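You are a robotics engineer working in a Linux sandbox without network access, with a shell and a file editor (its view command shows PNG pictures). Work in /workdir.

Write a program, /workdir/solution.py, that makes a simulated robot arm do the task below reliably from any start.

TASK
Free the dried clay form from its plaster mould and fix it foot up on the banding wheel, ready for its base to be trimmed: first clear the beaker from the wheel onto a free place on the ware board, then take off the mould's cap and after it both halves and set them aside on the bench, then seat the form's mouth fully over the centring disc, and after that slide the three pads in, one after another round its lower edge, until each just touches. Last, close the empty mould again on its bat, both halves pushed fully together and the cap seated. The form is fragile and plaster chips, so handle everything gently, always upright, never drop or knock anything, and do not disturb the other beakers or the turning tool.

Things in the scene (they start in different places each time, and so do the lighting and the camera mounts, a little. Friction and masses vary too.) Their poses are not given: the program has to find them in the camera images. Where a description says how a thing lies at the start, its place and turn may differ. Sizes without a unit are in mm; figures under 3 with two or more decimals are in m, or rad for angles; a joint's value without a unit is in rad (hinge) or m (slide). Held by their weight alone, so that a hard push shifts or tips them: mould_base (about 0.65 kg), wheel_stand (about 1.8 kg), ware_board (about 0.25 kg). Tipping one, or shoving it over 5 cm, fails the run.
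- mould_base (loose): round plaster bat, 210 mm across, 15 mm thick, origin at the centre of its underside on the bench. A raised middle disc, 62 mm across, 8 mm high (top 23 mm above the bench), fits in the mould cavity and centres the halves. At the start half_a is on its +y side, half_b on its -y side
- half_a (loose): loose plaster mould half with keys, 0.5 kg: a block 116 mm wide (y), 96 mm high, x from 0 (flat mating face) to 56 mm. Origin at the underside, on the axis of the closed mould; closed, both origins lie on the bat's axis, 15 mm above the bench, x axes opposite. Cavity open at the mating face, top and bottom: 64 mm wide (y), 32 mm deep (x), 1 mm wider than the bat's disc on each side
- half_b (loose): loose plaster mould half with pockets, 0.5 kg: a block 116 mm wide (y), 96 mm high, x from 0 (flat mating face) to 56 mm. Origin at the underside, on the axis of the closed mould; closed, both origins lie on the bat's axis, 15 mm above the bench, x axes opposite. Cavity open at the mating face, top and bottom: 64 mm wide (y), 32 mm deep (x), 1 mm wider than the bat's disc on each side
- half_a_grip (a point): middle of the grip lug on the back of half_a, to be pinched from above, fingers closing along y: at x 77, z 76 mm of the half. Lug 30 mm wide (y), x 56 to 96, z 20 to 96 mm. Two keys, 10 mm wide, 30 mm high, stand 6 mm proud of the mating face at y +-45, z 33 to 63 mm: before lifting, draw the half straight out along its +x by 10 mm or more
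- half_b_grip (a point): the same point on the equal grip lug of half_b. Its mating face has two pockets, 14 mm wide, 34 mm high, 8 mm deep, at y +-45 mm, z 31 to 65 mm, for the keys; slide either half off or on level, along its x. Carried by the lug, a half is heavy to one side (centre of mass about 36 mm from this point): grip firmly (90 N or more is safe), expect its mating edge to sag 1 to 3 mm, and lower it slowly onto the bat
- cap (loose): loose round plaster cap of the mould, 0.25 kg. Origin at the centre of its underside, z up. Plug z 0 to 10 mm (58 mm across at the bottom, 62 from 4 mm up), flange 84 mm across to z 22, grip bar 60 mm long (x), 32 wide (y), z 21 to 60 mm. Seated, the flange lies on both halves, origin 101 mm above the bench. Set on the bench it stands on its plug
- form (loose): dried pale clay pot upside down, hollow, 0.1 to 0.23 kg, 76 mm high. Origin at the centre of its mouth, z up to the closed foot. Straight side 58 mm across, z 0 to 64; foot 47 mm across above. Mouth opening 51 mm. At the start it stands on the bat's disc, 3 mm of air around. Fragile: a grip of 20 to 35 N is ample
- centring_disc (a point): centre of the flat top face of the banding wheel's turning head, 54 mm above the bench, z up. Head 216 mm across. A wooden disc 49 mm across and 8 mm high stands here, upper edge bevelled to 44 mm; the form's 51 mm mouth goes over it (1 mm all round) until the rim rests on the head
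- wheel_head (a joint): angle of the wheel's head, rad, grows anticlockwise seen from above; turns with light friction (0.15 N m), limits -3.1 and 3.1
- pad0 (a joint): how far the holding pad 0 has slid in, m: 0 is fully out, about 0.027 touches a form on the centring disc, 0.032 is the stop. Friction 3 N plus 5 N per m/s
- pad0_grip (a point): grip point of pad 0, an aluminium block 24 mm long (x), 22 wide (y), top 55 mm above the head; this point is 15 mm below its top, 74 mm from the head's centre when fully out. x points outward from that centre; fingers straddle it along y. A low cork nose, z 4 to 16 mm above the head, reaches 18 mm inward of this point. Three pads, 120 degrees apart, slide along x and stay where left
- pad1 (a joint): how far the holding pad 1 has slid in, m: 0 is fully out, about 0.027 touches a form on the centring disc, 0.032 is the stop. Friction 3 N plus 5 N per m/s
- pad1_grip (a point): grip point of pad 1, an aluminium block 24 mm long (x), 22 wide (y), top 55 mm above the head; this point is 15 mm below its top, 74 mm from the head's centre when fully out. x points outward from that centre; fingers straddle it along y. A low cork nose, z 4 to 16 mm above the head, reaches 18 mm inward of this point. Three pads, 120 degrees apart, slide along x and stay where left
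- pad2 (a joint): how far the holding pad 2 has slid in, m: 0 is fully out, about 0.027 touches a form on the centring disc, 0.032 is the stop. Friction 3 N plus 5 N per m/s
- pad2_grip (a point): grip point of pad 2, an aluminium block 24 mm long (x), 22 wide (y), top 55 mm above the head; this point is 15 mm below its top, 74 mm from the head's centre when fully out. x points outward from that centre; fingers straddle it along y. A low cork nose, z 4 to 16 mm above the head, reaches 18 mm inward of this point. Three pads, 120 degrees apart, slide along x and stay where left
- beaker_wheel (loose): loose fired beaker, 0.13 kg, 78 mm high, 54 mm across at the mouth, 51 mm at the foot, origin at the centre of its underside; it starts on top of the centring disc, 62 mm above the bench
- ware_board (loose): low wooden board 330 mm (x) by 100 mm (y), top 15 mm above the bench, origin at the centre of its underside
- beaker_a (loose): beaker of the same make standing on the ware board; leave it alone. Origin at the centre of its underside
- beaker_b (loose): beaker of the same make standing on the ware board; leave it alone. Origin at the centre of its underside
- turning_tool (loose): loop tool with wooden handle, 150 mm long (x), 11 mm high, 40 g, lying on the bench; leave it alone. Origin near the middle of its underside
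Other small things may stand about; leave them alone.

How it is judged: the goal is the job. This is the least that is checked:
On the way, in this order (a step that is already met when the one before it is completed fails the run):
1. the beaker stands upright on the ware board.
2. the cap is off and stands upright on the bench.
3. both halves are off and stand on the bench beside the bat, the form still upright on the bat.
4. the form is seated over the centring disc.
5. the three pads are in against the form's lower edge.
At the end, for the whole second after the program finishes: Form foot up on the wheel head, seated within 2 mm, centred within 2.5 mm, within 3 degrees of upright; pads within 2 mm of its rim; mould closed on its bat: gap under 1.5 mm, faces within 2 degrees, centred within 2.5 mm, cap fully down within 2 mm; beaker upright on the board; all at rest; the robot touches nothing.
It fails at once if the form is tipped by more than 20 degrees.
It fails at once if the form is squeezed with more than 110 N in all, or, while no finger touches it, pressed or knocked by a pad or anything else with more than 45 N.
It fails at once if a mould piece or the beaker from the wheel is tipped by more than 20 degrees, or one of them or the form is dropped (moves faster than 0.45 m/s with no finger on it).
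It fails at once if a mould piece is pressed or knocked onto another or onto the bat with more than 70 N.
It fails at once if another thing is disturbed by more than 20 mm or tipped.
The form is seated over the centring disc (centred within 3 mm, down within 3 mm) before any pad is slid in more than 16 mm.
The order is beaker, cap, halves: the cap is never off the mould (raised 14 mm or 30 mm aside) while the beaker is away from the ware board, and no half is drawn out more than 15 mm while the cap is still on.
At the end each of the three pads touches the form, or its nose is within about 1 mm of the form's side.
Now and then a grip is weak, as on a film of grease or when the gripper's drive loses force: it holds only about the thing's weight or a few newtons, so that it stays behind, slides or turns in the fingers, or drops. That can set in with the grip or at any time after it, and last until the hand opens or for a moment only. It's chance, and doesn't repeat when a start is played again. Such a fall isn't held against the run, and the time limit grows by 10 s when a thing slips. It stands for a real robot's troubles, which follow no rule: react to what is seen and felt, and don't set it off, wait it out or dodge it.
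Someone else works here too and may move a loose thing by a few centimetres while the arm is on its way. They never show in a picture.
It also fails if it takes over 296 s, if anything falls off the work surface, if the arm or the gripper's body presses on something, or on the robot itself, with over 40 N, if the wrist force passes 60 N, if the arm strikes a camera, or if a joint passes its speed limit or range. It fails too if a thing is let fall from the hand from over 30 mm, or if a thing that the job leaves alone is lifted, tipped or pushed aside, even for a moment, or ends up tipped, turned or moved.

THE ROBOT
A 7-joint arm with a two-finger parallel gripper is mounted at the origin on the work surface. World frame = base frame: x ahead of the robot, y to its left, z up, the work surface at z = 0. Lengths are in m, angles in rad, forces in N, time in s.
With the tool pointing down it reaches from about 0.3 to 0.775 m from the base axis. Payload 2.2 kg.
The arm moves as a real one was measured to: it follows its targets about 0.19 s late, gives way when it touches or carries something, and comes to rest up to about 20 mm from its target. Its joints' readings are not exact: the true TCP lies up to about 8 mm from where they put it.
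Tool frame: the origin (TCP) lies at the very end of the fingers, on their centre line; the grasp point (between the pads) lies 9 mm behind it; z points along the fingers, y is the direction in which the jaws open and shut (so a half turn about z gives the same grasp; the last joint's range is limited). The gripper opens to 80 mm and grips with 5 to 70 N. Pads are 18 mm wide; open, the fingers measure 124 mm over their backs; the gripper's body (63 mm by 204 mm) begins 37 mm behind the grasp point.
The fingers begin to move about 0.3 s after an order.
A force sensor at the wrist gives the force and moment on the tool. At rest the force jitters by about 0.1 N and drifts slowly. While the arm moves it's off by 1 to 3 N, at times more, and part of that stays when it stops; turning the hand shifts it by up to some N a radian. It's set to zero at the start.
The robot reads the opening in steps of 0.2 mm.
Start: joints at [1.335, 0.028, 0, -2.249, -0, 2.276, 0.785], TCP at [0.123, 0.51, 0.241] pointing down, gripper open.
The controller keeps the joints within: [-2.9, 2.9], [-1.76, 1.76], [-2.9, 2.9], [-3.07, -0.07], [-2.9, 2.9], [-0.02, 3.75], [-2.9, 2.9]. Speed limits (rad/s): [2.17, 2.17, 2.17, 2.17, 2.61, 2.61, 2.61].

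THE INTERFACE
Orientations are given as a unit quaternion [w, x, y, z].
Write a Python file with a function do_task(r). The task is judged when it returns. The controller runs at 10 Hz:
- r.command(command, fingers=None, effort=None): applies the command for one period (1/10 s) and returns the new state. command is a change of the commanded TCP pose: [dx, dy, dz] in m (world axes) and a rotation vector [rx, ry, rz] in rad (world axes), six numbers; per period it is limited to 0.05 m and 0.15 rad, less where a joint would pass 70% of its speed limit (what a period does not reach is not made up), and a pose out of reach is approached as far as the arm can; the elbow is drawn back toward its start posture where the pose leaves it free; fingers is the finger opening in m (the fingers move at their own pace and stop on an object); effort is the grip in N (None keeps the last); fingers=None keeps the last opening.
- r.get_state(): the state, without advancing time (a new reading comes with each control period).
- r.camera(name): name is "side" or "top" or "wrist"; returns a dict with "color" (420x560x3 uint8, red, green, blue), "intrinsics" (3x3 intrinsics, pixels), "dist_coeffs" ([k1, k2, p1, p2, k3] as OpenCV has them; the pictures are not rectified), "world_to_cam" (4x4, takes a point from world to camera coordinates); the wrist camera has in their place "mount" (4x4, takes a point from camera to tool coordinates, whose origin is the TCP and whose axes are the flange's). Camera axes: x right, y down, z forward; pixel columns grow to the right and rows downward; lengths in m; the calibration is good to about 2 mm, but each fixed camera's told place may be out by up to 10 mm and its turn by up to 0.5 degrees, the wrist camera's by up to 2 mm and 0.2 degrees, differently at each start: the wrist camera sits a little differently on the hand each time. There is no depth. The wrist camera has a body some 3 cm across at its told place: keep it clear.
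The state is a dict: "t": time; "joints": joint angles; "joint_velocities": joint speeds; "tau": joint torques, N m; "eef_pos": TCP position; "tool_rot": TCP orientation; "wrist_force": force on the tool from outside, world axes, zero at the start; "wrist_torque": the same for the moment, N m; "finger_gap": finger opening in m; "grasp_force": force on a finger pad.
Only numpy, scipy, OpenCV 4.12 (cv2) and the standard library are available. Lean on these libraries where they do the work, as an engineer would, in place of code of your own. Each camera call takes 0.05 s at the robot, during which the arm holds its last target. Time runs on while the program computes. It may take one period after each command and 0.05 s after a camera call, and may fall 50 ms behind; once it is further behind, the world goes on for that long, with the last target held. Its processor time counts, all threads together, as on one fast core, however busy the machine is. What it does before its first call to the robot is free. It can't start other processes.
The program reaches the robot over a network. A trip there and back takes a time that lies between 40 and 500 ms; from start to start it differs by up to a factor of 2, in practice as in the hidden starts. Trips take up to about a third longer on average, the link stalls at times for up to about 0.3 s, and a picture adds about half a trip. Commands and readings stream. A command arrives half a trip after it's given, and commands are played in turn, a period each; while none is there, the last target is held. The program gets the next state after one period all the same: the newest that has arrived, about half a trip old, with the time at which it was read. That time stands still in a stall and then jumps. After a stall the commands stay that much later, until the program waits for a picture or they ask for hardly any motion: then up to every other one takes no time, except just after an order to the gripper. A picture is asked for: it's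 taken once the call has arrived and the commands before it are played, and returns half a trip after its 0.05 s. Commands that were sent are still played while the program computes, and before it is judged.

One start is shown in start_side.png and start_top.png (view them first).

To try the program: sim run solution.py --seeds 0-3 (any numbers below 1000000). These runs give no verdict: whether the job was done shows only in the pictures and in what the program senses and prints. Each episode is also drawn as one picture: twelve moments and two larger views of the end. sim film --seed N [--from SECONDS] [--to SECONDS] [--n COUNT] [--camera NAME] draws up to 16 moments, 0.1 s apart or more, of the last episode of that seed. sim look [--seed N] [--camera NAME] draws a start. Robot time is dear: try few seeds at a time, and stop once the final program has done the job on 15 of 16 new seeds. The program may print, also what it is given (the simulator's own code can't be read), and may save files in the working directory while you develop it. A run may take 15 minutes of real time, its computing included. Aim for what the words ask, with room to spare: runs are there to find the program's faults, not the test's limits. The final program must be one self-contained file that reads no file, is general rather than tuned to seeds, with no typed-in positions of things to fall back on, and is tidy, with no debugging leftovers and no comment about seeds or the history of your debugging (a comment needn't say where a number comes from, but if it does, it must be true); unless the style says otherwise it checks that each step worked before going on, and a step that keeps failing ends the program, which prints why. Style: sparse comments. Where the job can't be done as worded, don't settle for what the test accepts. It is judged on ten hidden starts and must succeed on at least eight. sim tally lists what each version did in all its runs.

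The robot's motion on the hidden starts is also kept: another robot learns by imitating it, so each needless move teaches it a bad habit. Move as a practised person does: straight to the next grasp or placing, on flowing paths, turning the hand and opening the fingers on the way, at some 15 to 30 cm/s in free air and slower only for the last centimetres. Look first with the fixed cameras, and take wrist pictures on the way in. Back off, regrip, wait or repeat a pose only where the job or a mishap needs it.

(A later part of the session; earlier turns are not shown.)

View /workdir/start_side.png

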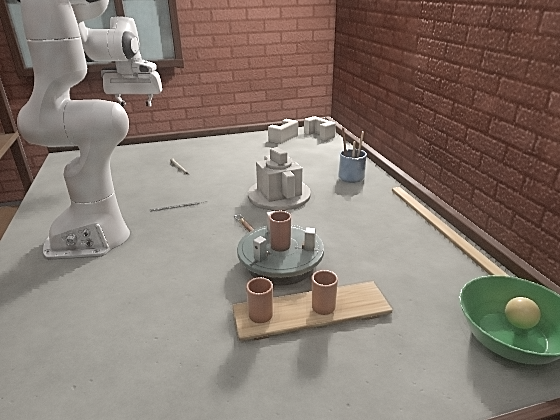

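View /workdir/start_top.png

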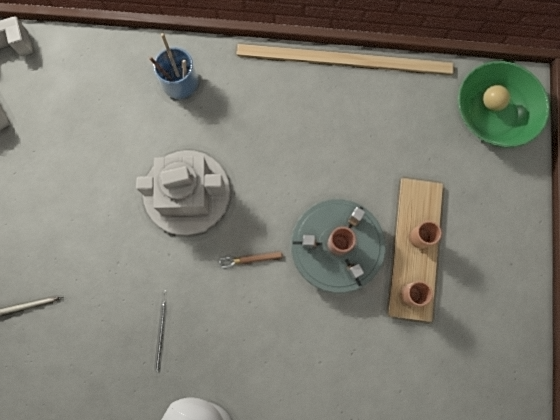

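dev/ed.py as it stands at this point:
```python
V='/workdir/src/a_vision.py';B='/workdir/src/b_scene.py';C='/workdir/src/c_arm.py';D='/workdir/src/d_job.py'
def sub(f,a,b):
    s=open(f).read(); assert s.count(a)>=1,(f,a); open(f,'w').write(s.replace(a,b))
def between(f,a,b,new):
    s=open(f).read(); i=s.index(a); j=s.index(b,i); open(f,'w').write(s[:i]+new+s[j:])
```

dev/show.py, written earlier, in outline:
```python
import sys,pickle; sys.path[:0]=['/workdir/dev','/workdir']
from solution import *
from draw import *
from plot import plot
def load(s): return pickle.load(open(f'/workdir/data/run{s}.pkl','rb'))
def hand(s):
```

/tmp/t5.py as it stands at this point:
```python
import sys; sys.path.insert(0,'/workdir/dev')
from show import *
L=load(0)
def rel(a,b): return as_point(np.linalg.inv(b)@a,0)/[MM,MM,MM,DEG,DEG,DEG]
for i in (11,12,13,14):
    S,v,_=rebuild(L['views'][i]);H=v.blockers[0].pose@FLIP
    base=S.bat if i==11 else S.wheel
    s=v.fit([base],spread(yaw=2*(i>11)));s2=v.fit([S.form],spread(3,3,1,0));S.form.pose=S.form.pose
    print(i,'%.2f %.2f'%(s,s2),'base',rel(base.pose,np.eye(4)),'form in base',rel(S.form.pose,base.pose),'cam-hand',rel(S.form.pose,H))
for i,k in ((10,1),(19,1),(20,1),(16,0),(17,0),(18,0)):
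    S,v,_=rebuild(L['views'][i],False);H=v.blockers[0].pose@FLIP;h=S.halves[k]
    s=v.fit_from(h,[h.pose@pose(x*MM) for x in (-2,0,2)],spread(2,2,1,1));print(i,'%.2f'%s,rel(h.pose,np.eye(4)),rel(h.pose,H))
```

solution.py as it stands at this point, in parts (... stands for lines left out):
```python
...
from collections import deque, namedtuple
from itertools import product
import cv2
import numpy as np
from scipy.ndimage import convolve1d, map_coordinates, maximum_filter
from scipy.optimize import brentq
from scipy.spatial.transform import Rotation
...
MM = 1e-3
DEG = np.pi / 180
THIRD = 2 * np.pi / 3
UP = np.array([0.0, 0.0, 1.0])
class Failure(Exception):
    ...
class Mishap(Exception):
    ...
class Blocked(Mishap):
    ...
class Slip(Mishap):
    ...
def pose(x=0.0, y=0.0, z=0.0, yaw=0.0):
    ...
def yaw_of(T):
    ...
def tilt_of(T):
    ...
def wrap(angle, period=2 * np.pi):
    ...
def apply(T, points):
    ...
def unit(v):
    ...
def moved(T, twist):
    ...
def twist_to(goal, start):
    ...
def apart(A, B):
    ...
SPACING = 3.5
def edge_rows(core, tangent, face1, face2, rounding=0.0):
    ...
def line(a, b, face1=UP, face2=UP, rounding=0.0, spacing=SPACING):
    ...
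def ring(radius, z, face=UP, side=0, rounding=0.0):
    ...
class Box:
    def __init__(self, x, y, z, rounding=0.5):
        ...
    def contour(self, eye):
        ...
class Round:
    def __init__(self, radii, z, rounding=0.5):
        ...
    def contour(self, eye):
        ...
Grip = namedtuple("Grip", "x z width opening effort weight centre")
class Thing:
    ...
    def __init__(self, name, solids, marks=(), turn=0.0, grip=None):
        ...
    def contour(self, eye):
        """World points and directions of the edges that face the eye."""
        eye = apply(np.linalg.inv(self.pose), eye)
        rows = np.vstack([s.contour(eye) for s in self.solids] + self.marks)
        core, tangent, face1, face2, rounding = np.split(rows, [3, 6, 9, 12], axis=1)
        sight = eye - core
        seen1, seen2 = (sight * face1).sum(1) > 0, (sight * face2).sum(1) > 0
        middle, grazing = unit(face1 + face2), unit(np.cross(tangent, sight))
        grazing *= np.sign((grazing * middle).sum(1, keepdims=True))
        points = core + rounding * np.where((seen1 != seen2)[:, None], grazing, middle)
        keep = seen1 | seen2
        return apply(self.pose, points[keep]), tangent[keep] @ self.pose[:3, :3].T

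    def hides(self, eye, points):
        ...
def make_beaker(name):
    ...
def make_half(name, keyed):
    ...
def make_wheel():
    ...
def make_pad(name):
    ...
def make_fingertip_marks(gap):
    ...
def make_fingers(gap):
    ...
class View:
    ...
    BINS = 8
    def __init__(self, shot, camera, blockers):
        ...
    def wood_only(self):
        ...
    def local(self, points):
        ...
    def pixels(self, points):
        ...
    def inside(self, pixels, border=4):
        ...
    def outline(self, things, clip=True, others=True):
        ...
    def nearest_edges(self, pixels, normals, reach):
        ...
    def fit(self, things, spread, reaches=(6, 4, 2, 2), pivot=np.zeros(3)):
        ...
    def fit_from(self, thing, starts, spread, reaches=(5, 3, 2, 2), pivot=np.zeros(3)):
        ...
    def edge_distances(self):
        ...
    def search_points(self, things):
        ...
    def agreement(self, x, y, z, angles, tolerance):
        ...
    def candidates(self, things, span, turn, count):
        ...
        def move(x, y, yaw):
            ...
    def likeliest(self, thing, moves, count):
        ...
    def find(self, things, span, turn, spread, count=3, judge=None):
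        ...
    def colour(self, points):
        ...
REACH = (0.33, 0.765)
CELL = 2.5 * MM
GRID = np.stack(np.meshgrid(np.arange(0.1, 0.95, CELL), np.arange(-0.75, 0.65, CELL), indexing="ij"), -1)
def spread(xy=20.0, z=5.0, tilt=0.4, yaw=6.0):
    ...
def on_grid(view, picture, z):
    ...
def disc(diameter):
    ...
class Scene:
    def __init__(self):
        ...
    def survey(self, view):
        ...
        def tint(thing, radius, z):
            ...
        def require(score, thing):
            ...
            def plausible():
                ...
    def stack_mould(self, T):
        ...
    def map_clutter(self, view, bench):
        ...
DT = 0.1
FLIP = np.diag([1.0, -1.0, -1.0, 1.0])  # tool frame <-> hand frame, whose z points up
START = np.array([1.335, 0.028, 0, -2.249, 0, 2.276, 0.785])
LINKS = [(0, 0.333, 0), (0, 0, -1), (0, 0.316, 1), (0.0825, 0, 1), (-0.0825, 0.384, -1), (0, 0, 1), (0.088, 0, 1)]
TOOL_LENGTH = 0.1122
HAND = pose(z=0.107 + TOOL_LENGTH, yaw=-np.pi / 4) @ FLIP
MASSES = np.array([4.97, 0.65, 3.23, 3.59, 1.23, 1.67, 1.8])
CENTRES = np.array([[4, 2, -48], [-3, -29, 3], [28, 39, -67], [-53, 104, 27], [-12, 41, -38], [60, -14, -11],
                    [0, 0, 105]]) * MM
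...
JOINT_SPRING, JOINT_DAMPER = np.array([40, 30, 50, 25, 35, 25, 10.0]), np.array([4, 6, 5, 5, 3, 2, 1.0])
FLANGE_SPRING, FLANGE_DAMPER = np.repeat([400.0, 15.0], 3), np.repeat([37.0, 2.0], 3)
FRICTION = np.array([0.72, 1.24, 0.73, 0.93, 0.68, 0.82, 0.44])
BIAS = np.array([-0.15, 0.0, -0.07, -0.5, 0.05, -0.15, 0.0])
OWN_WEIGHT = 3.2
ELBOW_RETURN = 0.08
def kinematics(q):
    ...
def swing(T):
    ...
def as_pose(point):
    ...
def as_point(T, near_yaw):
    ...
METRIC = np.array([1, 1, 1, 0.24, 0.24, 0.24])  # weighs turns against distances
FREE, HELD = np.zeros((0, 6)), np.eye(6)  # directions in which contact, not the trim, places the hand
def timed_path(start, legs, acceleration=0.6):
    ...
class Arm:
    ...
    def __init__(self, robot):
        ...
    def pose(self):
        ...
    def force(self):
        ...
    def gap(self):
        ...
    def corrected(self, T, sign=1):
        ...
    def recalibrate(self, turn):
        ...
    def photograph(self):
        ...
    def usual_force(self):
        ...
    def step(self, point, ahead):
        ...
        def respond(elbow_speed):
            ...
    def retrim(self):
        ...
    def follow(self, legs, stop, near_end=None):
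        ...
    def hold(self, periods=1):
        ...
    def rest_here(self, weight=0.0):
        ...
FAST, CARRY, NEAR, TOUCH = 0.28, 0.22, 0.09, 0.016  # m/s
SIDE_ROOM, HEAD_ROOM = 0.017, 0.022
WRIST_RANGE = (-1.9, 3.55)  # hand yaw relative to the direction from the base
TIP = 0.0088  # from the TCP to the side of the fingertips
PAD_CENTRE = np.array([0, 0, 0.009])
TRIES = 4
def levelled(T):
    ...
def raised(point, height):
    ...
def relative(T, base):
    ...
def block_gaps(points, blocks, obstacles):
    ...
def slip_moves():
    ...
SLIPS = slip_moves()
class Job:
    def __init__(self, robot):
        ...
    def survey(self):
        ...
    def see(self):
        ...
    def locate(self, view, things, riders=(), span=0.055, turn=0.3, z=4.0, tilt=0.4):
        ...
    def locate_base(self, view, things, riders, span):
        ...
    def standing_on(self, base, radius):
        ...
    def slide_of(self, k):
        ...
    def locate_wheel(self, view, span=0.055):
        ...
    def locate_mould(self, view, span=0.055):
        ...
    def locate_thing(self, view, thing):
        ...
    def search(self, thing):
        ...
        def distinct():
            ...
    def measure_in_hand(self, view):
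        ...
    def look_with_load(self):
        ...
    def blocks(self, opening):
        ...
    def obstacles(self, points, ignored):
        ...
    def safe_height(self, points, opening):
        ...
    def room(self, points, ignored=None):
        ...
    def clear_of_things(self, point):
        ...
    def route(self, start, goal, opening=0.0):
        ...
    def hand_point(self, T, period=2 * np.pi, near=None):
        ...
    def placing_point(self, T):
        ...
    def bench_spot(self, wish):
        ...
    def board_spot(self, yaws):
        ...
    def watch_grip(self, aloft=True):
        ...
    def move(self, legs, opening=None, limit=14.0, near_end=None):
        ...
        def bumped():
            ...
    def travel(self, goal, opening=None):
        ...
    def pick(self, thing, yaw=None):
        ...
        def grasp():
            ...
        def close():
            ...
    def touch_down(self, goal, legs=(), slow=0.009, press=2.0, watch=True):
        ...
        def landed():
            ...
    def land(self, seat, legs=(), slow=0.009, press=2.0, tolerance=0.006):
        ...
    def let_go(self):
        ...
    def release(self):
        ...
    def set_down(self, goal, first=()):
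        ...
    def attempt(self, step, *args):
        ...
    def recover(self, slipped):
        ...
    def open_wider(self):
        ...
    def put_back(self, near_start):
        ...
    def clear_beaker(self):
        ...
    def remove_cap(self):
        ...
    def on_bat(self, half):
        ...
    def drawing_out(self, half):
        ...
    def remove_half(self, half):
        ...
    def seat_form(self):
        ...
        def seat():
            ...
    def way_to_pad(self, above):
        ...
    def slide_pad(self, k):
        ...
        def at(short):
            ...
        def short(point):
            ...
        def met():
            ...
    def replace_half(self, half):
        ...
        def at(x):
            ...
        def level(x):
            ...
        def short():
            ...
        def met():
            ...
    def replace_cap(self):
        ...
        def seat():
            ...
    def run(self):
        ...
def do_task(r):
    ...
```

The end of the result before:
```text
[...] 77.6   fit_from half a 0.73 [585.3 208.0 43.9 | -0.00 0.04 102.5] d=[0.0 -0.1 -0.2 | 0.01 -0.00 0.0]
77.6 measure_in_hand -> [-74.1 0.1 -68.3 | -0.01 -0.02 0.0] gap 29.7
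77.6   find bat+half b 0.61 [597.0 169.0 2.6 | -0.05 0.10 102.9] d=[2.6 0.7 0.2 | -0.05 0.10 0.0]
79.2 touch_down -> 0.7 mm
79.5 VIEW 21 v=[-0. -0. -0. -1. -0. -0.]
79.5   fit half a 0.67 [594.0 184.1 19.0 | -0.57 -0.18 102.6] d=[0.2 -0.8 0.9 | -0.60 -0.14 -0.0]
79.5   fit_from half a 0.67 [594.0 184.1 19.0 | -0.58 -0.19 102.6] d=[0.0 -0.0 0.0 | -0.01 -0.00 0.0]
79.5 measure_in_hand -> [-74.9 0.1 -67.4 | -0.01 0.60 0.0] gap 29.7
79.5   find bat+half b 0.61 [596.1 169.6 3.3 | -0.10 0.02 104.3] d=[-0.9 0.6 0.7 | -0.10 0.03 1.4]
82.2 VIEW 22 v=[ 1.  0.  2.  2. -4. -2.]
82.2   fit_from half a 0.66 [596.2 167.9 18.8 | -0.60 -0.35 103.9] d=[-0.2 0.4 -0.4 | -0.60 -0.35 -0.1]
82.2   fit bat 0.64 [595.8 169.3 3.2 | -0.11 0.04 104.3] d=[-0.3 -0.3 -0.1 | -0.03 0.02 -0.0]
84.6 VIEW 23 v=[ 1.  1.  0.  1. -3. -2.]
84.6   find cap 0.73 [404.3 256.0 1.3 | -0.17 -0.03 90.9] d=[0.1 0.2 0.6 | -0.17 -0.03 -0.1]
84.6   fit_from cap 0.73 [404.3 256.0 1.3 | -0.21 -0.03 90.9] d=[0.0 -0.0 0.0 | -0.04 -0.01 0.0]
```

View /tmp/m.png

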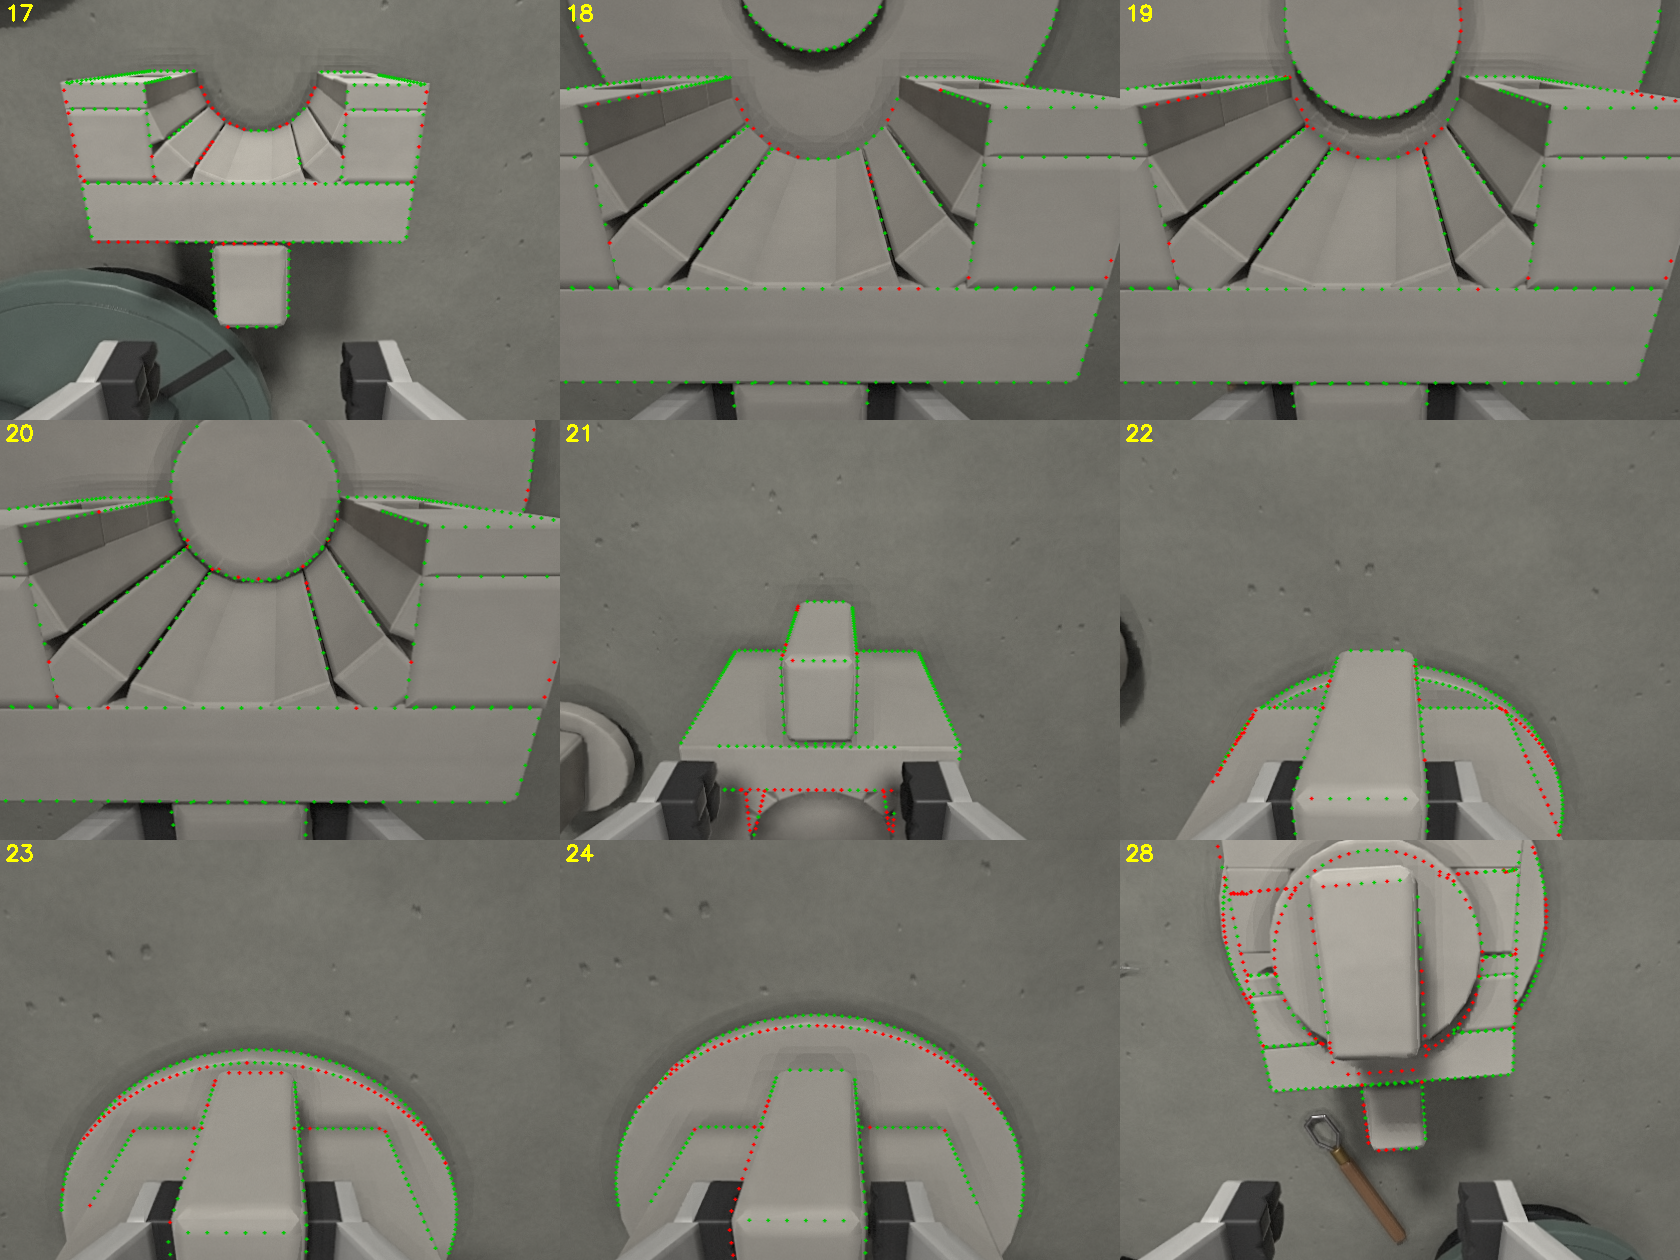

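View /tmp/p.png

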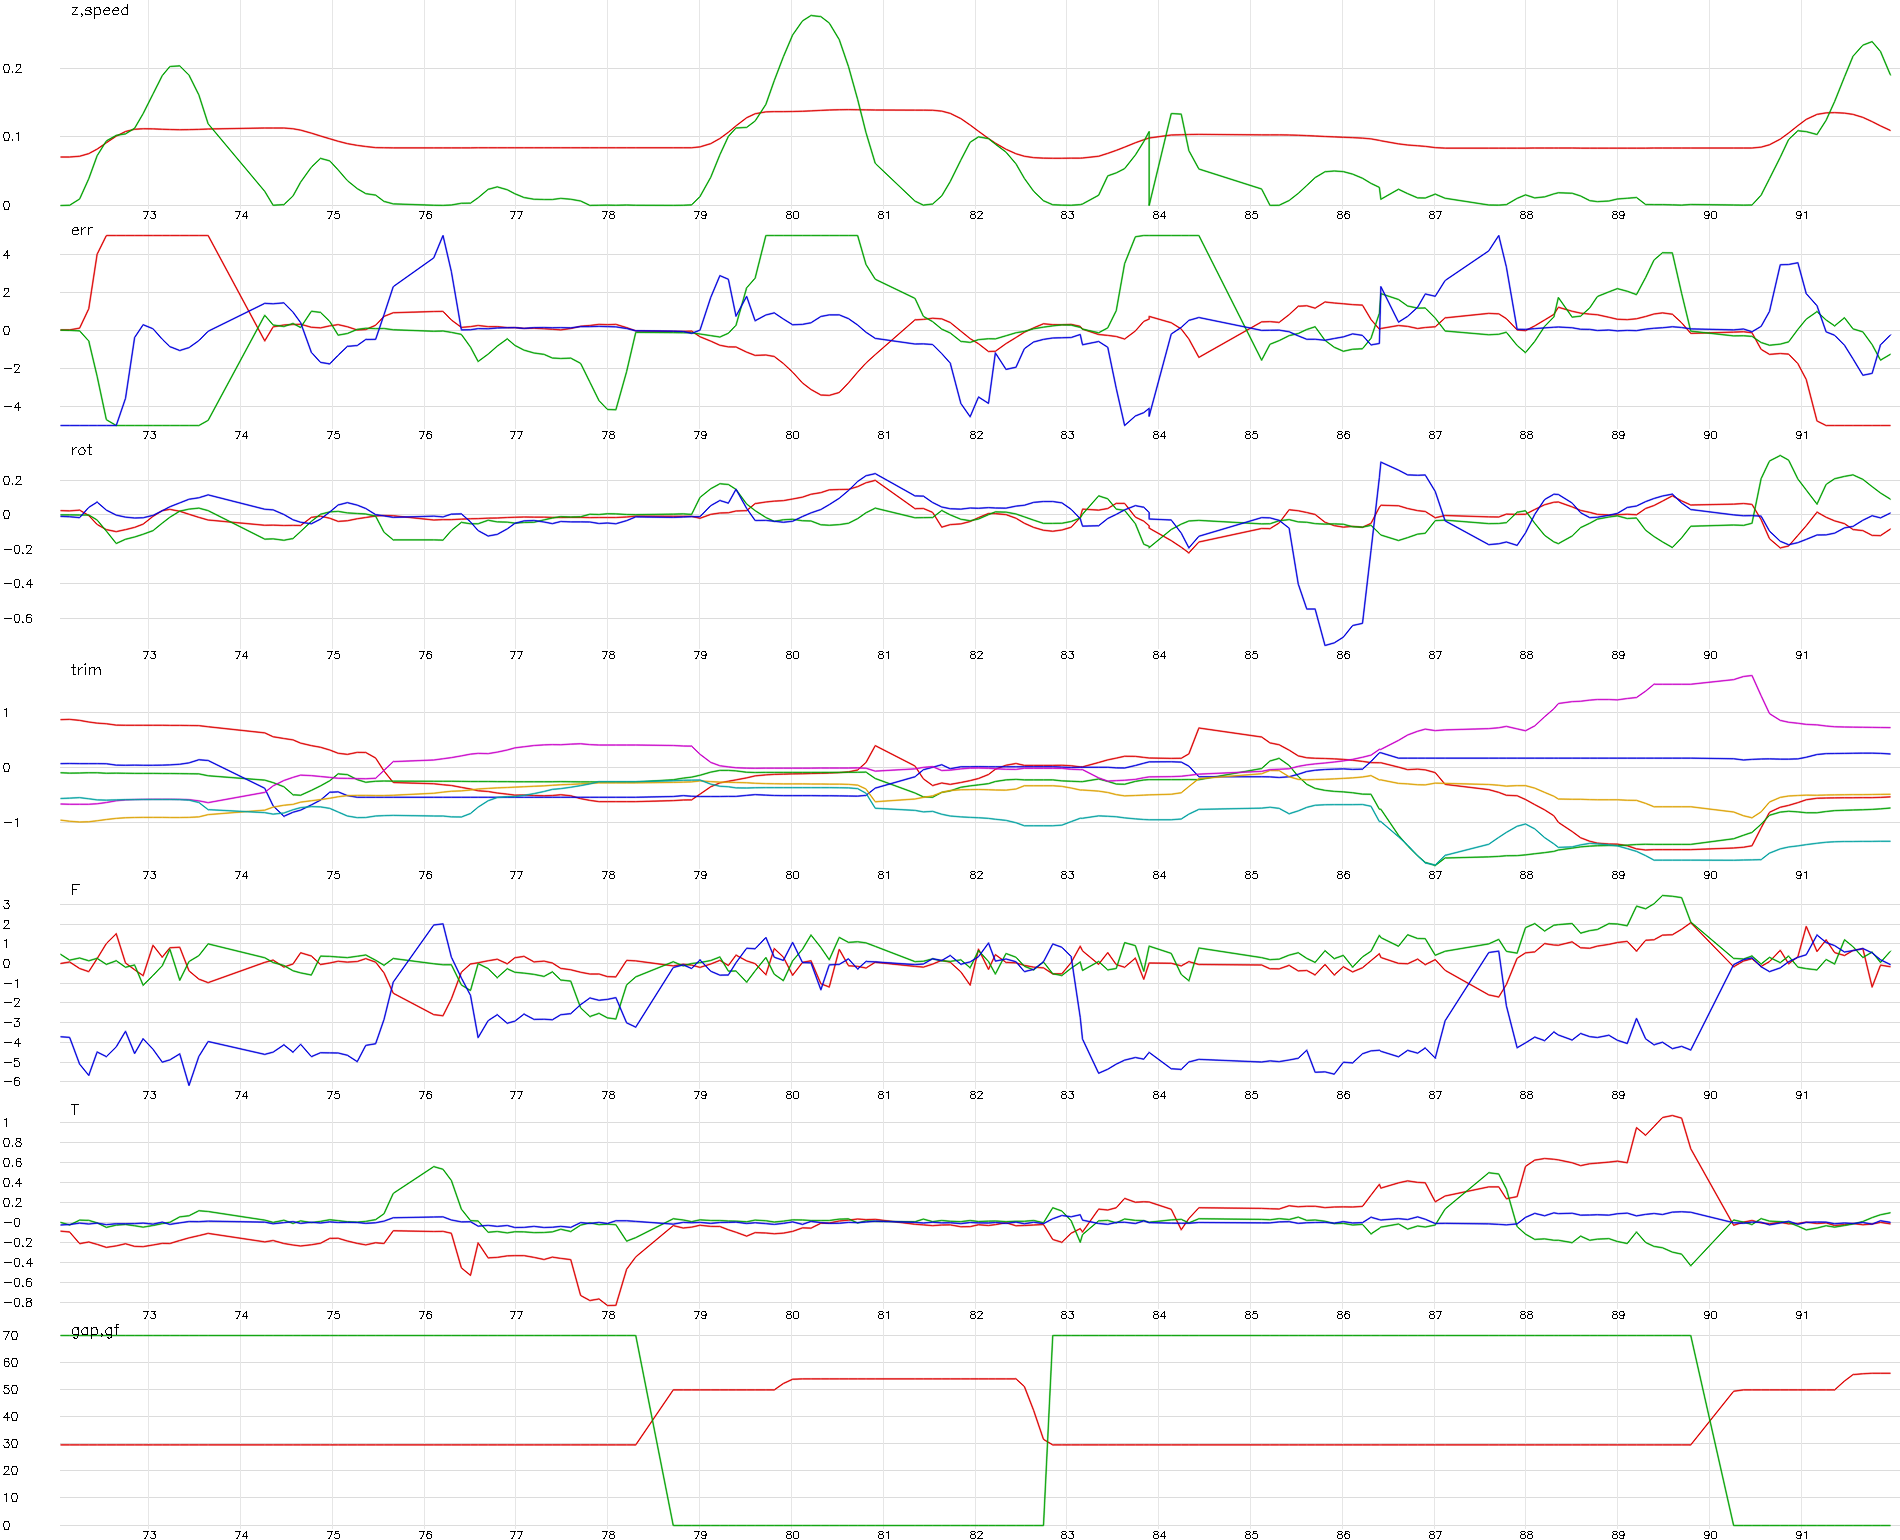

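```bash
cd /workdir; python3 - <<'E'
import sys; sys.path.insert(0,'/workdir/dev')
from ed import *
sub(V,"        keep = seen1 | seen2\n","        keep = np.where(rounding[:, 0] > 2 * MM, seen1 != seen2, seen1 | seen2)  # well-rounded edges show only in outline\n")
E
cat src/a_vision.py src/b_scene.py src/c_arm.py src/d_job.py > solution.py
cat > dev/calib.py <<'E'
import os; os.environ['OMP_NUM_THREADS']='1';os.environ['OPENBLAS_NUM_THREADS']='1'
from show import *
from multiprocessing import Pool
def half(p,keyed):
    t=make_half('h',keyed)
    t.solids[1]=Box((56,p['lx']),(-p['ly'],p['ly']),(p['lz0'],p['lz1']),p['lr'])
    return t
def wheel(p):
    t=make_wheel();t.solids[0]=Round(p['r'],(p['z0'],54),p['ro']);t.marks[0]=ring(p['g'],54);t.marks[1]=ring(p['g2'],54);t.marks=t.marks[:2]
    for k in range(3):
        c=apply(pose(yaw=k*THIRD),np.array([[p['s0'],p['sw'],54],[p['s1'],p['sw'],54],[p['s1'],-p['sw'],54],[p['s0'],-p['sw'],54]]));t.marks+=[line(c[i-1],c[i],spacing=2) for i in range(4)]
    return t
M={
'cap':(lambda p:Thing('c',[Round(30.5,(0,10)),Round(p['r'],(p['z0'],p['z1']),p['ro']),Box((-p['bx'],p['bx']),(-p['by'],p['by']),(p['bz0'],60),p['br'])],turn=np.pi),dict(r=41.8,z0=10,z1=22,ro=1.5,bx=30,by=16,bz0=22,br=3)),
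'form':(lambda p:Thing('f',[Round(p['r'],(0,p['z1']),p['ro']),Round(p['fr'],(60,p['fz']),p['fo'])],[ring(p['ir'],p['fz'])]),dict(r=28.9,z1=64,ro=.5,fr=23.5,fz=76,fo=.5,ir=19)),
'bat':(lambda p:Thing('b',[Round(p['r'],(p['z0'],15),p['ro']),Round(p['d'],(15,23),p['do'])]),dict(r=104.5,z0=0,ro=1,d=30.9,do=.5)),
'half a':(lambda p:half(p,True),dict(lx=95.5,ly=14.8,lz0=20,lz1=96,lr=3)),
'wheel':(wheel,dict(r=107.5,z0=42,ro=.5,g=96,g2=45,s0=37,s1=106,sw=4)),
'beaker':(lambda p:Thing('k',[Round((p['r0'],p['r1']),(0,78),p['ro'])],[ring(p['ir'],78)]),dict(r0=25.5,r1=27,ro=.5,ir=23.7)),
}
def job(name):
    data=[]
    for s in range(5):
        for i,rec in enumerate(load(s)['views'][2:]):
            f=[f for f in rec['fits'] if name in f[0] and f[2]>.45]
            if f:
                S,v,_=rebuild(rec);t=[t for t in S.things if t.name==name][0];v.blockers=[b for b in v.blockers if b is not t and apart(b.pose,t.pose)<.2];data.append((v,t.pose))
    data=data[::max(1,len(data)//24)]
    make,p=M[name]
    def score(p):
        t=make(p);o=[]
        for v,T in data:
            t.pose=T;o.append(v.fit([t],spread(2,2,.3,1*bool(t.turn)),(3,2,2)))
        return np.mean(o)
    best=s0=score(p)
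    for st in (1,.5,.3):
        for k in p:
            for sg in (1,-1):
                for _ in range(4):
                    q=dict(p);q[k]=round(p[k]+sg*st,2)
                    if k in('ro','fo','do','br','lr') and q[k]<(2.1 if k in('br','lr') else 0): break
                    s=score(q)
                    if s>best+.001: best,p=s,q
                    else: break
    return name,len(data),round(s0,3),round(best,3),p
if __name__=='__main__':
    for r in Pool(4).imap(job,M): print(r,flush=True)
E
cd dev; time python3 calib.py
```

```text
('cap', 31, np.float64(0.64), np.float64(0.732), {'r': 42.5, 'z0': 11.7, 'z1': 22.1, 'ro': 2.5, 'bx': 29.3, 'by': 15.7, 'bz0': 22, 'br': 3})
('form', 25, np.float64(0.749), np.float64(0.76), {'r': 28.9, 'z1': 64.5, 'ro': 0.8, 'fr': 23.5, 'fz': 76, 'fo': 1.5, 'ir': 19})
('bat', 31, np.float64(0.717), np.float64(0.775), {'r': 104.7, 'z0': 4, 'ro': 0.5, 'd': 30.9, 'do': 2.8})
('half a', 25, np.float64(0.707), np.float64(0.732), {'lx': 95.5, 'ly': 14.3, 'lz0': 20, 'lz1': 94.5, 'lr': 2.5})
('wheel', 21, np.float64(0.645), np.float64(0.709), {'r': 108.0, 'z0': 42, 'ro': 1.5, 'g': 97, 'g2': 44.2, 's0': 36.5, 's1': 105.5, 'sw': 4})
('beaker', 15, np.float64(0.719), np.float64(0.747), {'r0': 25.5, 'r1': 27.5, 'ro': 1.0, 'ir': 23.7})

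real	0m16.680s
user	0m39.791s
sys	0m1.668s
```

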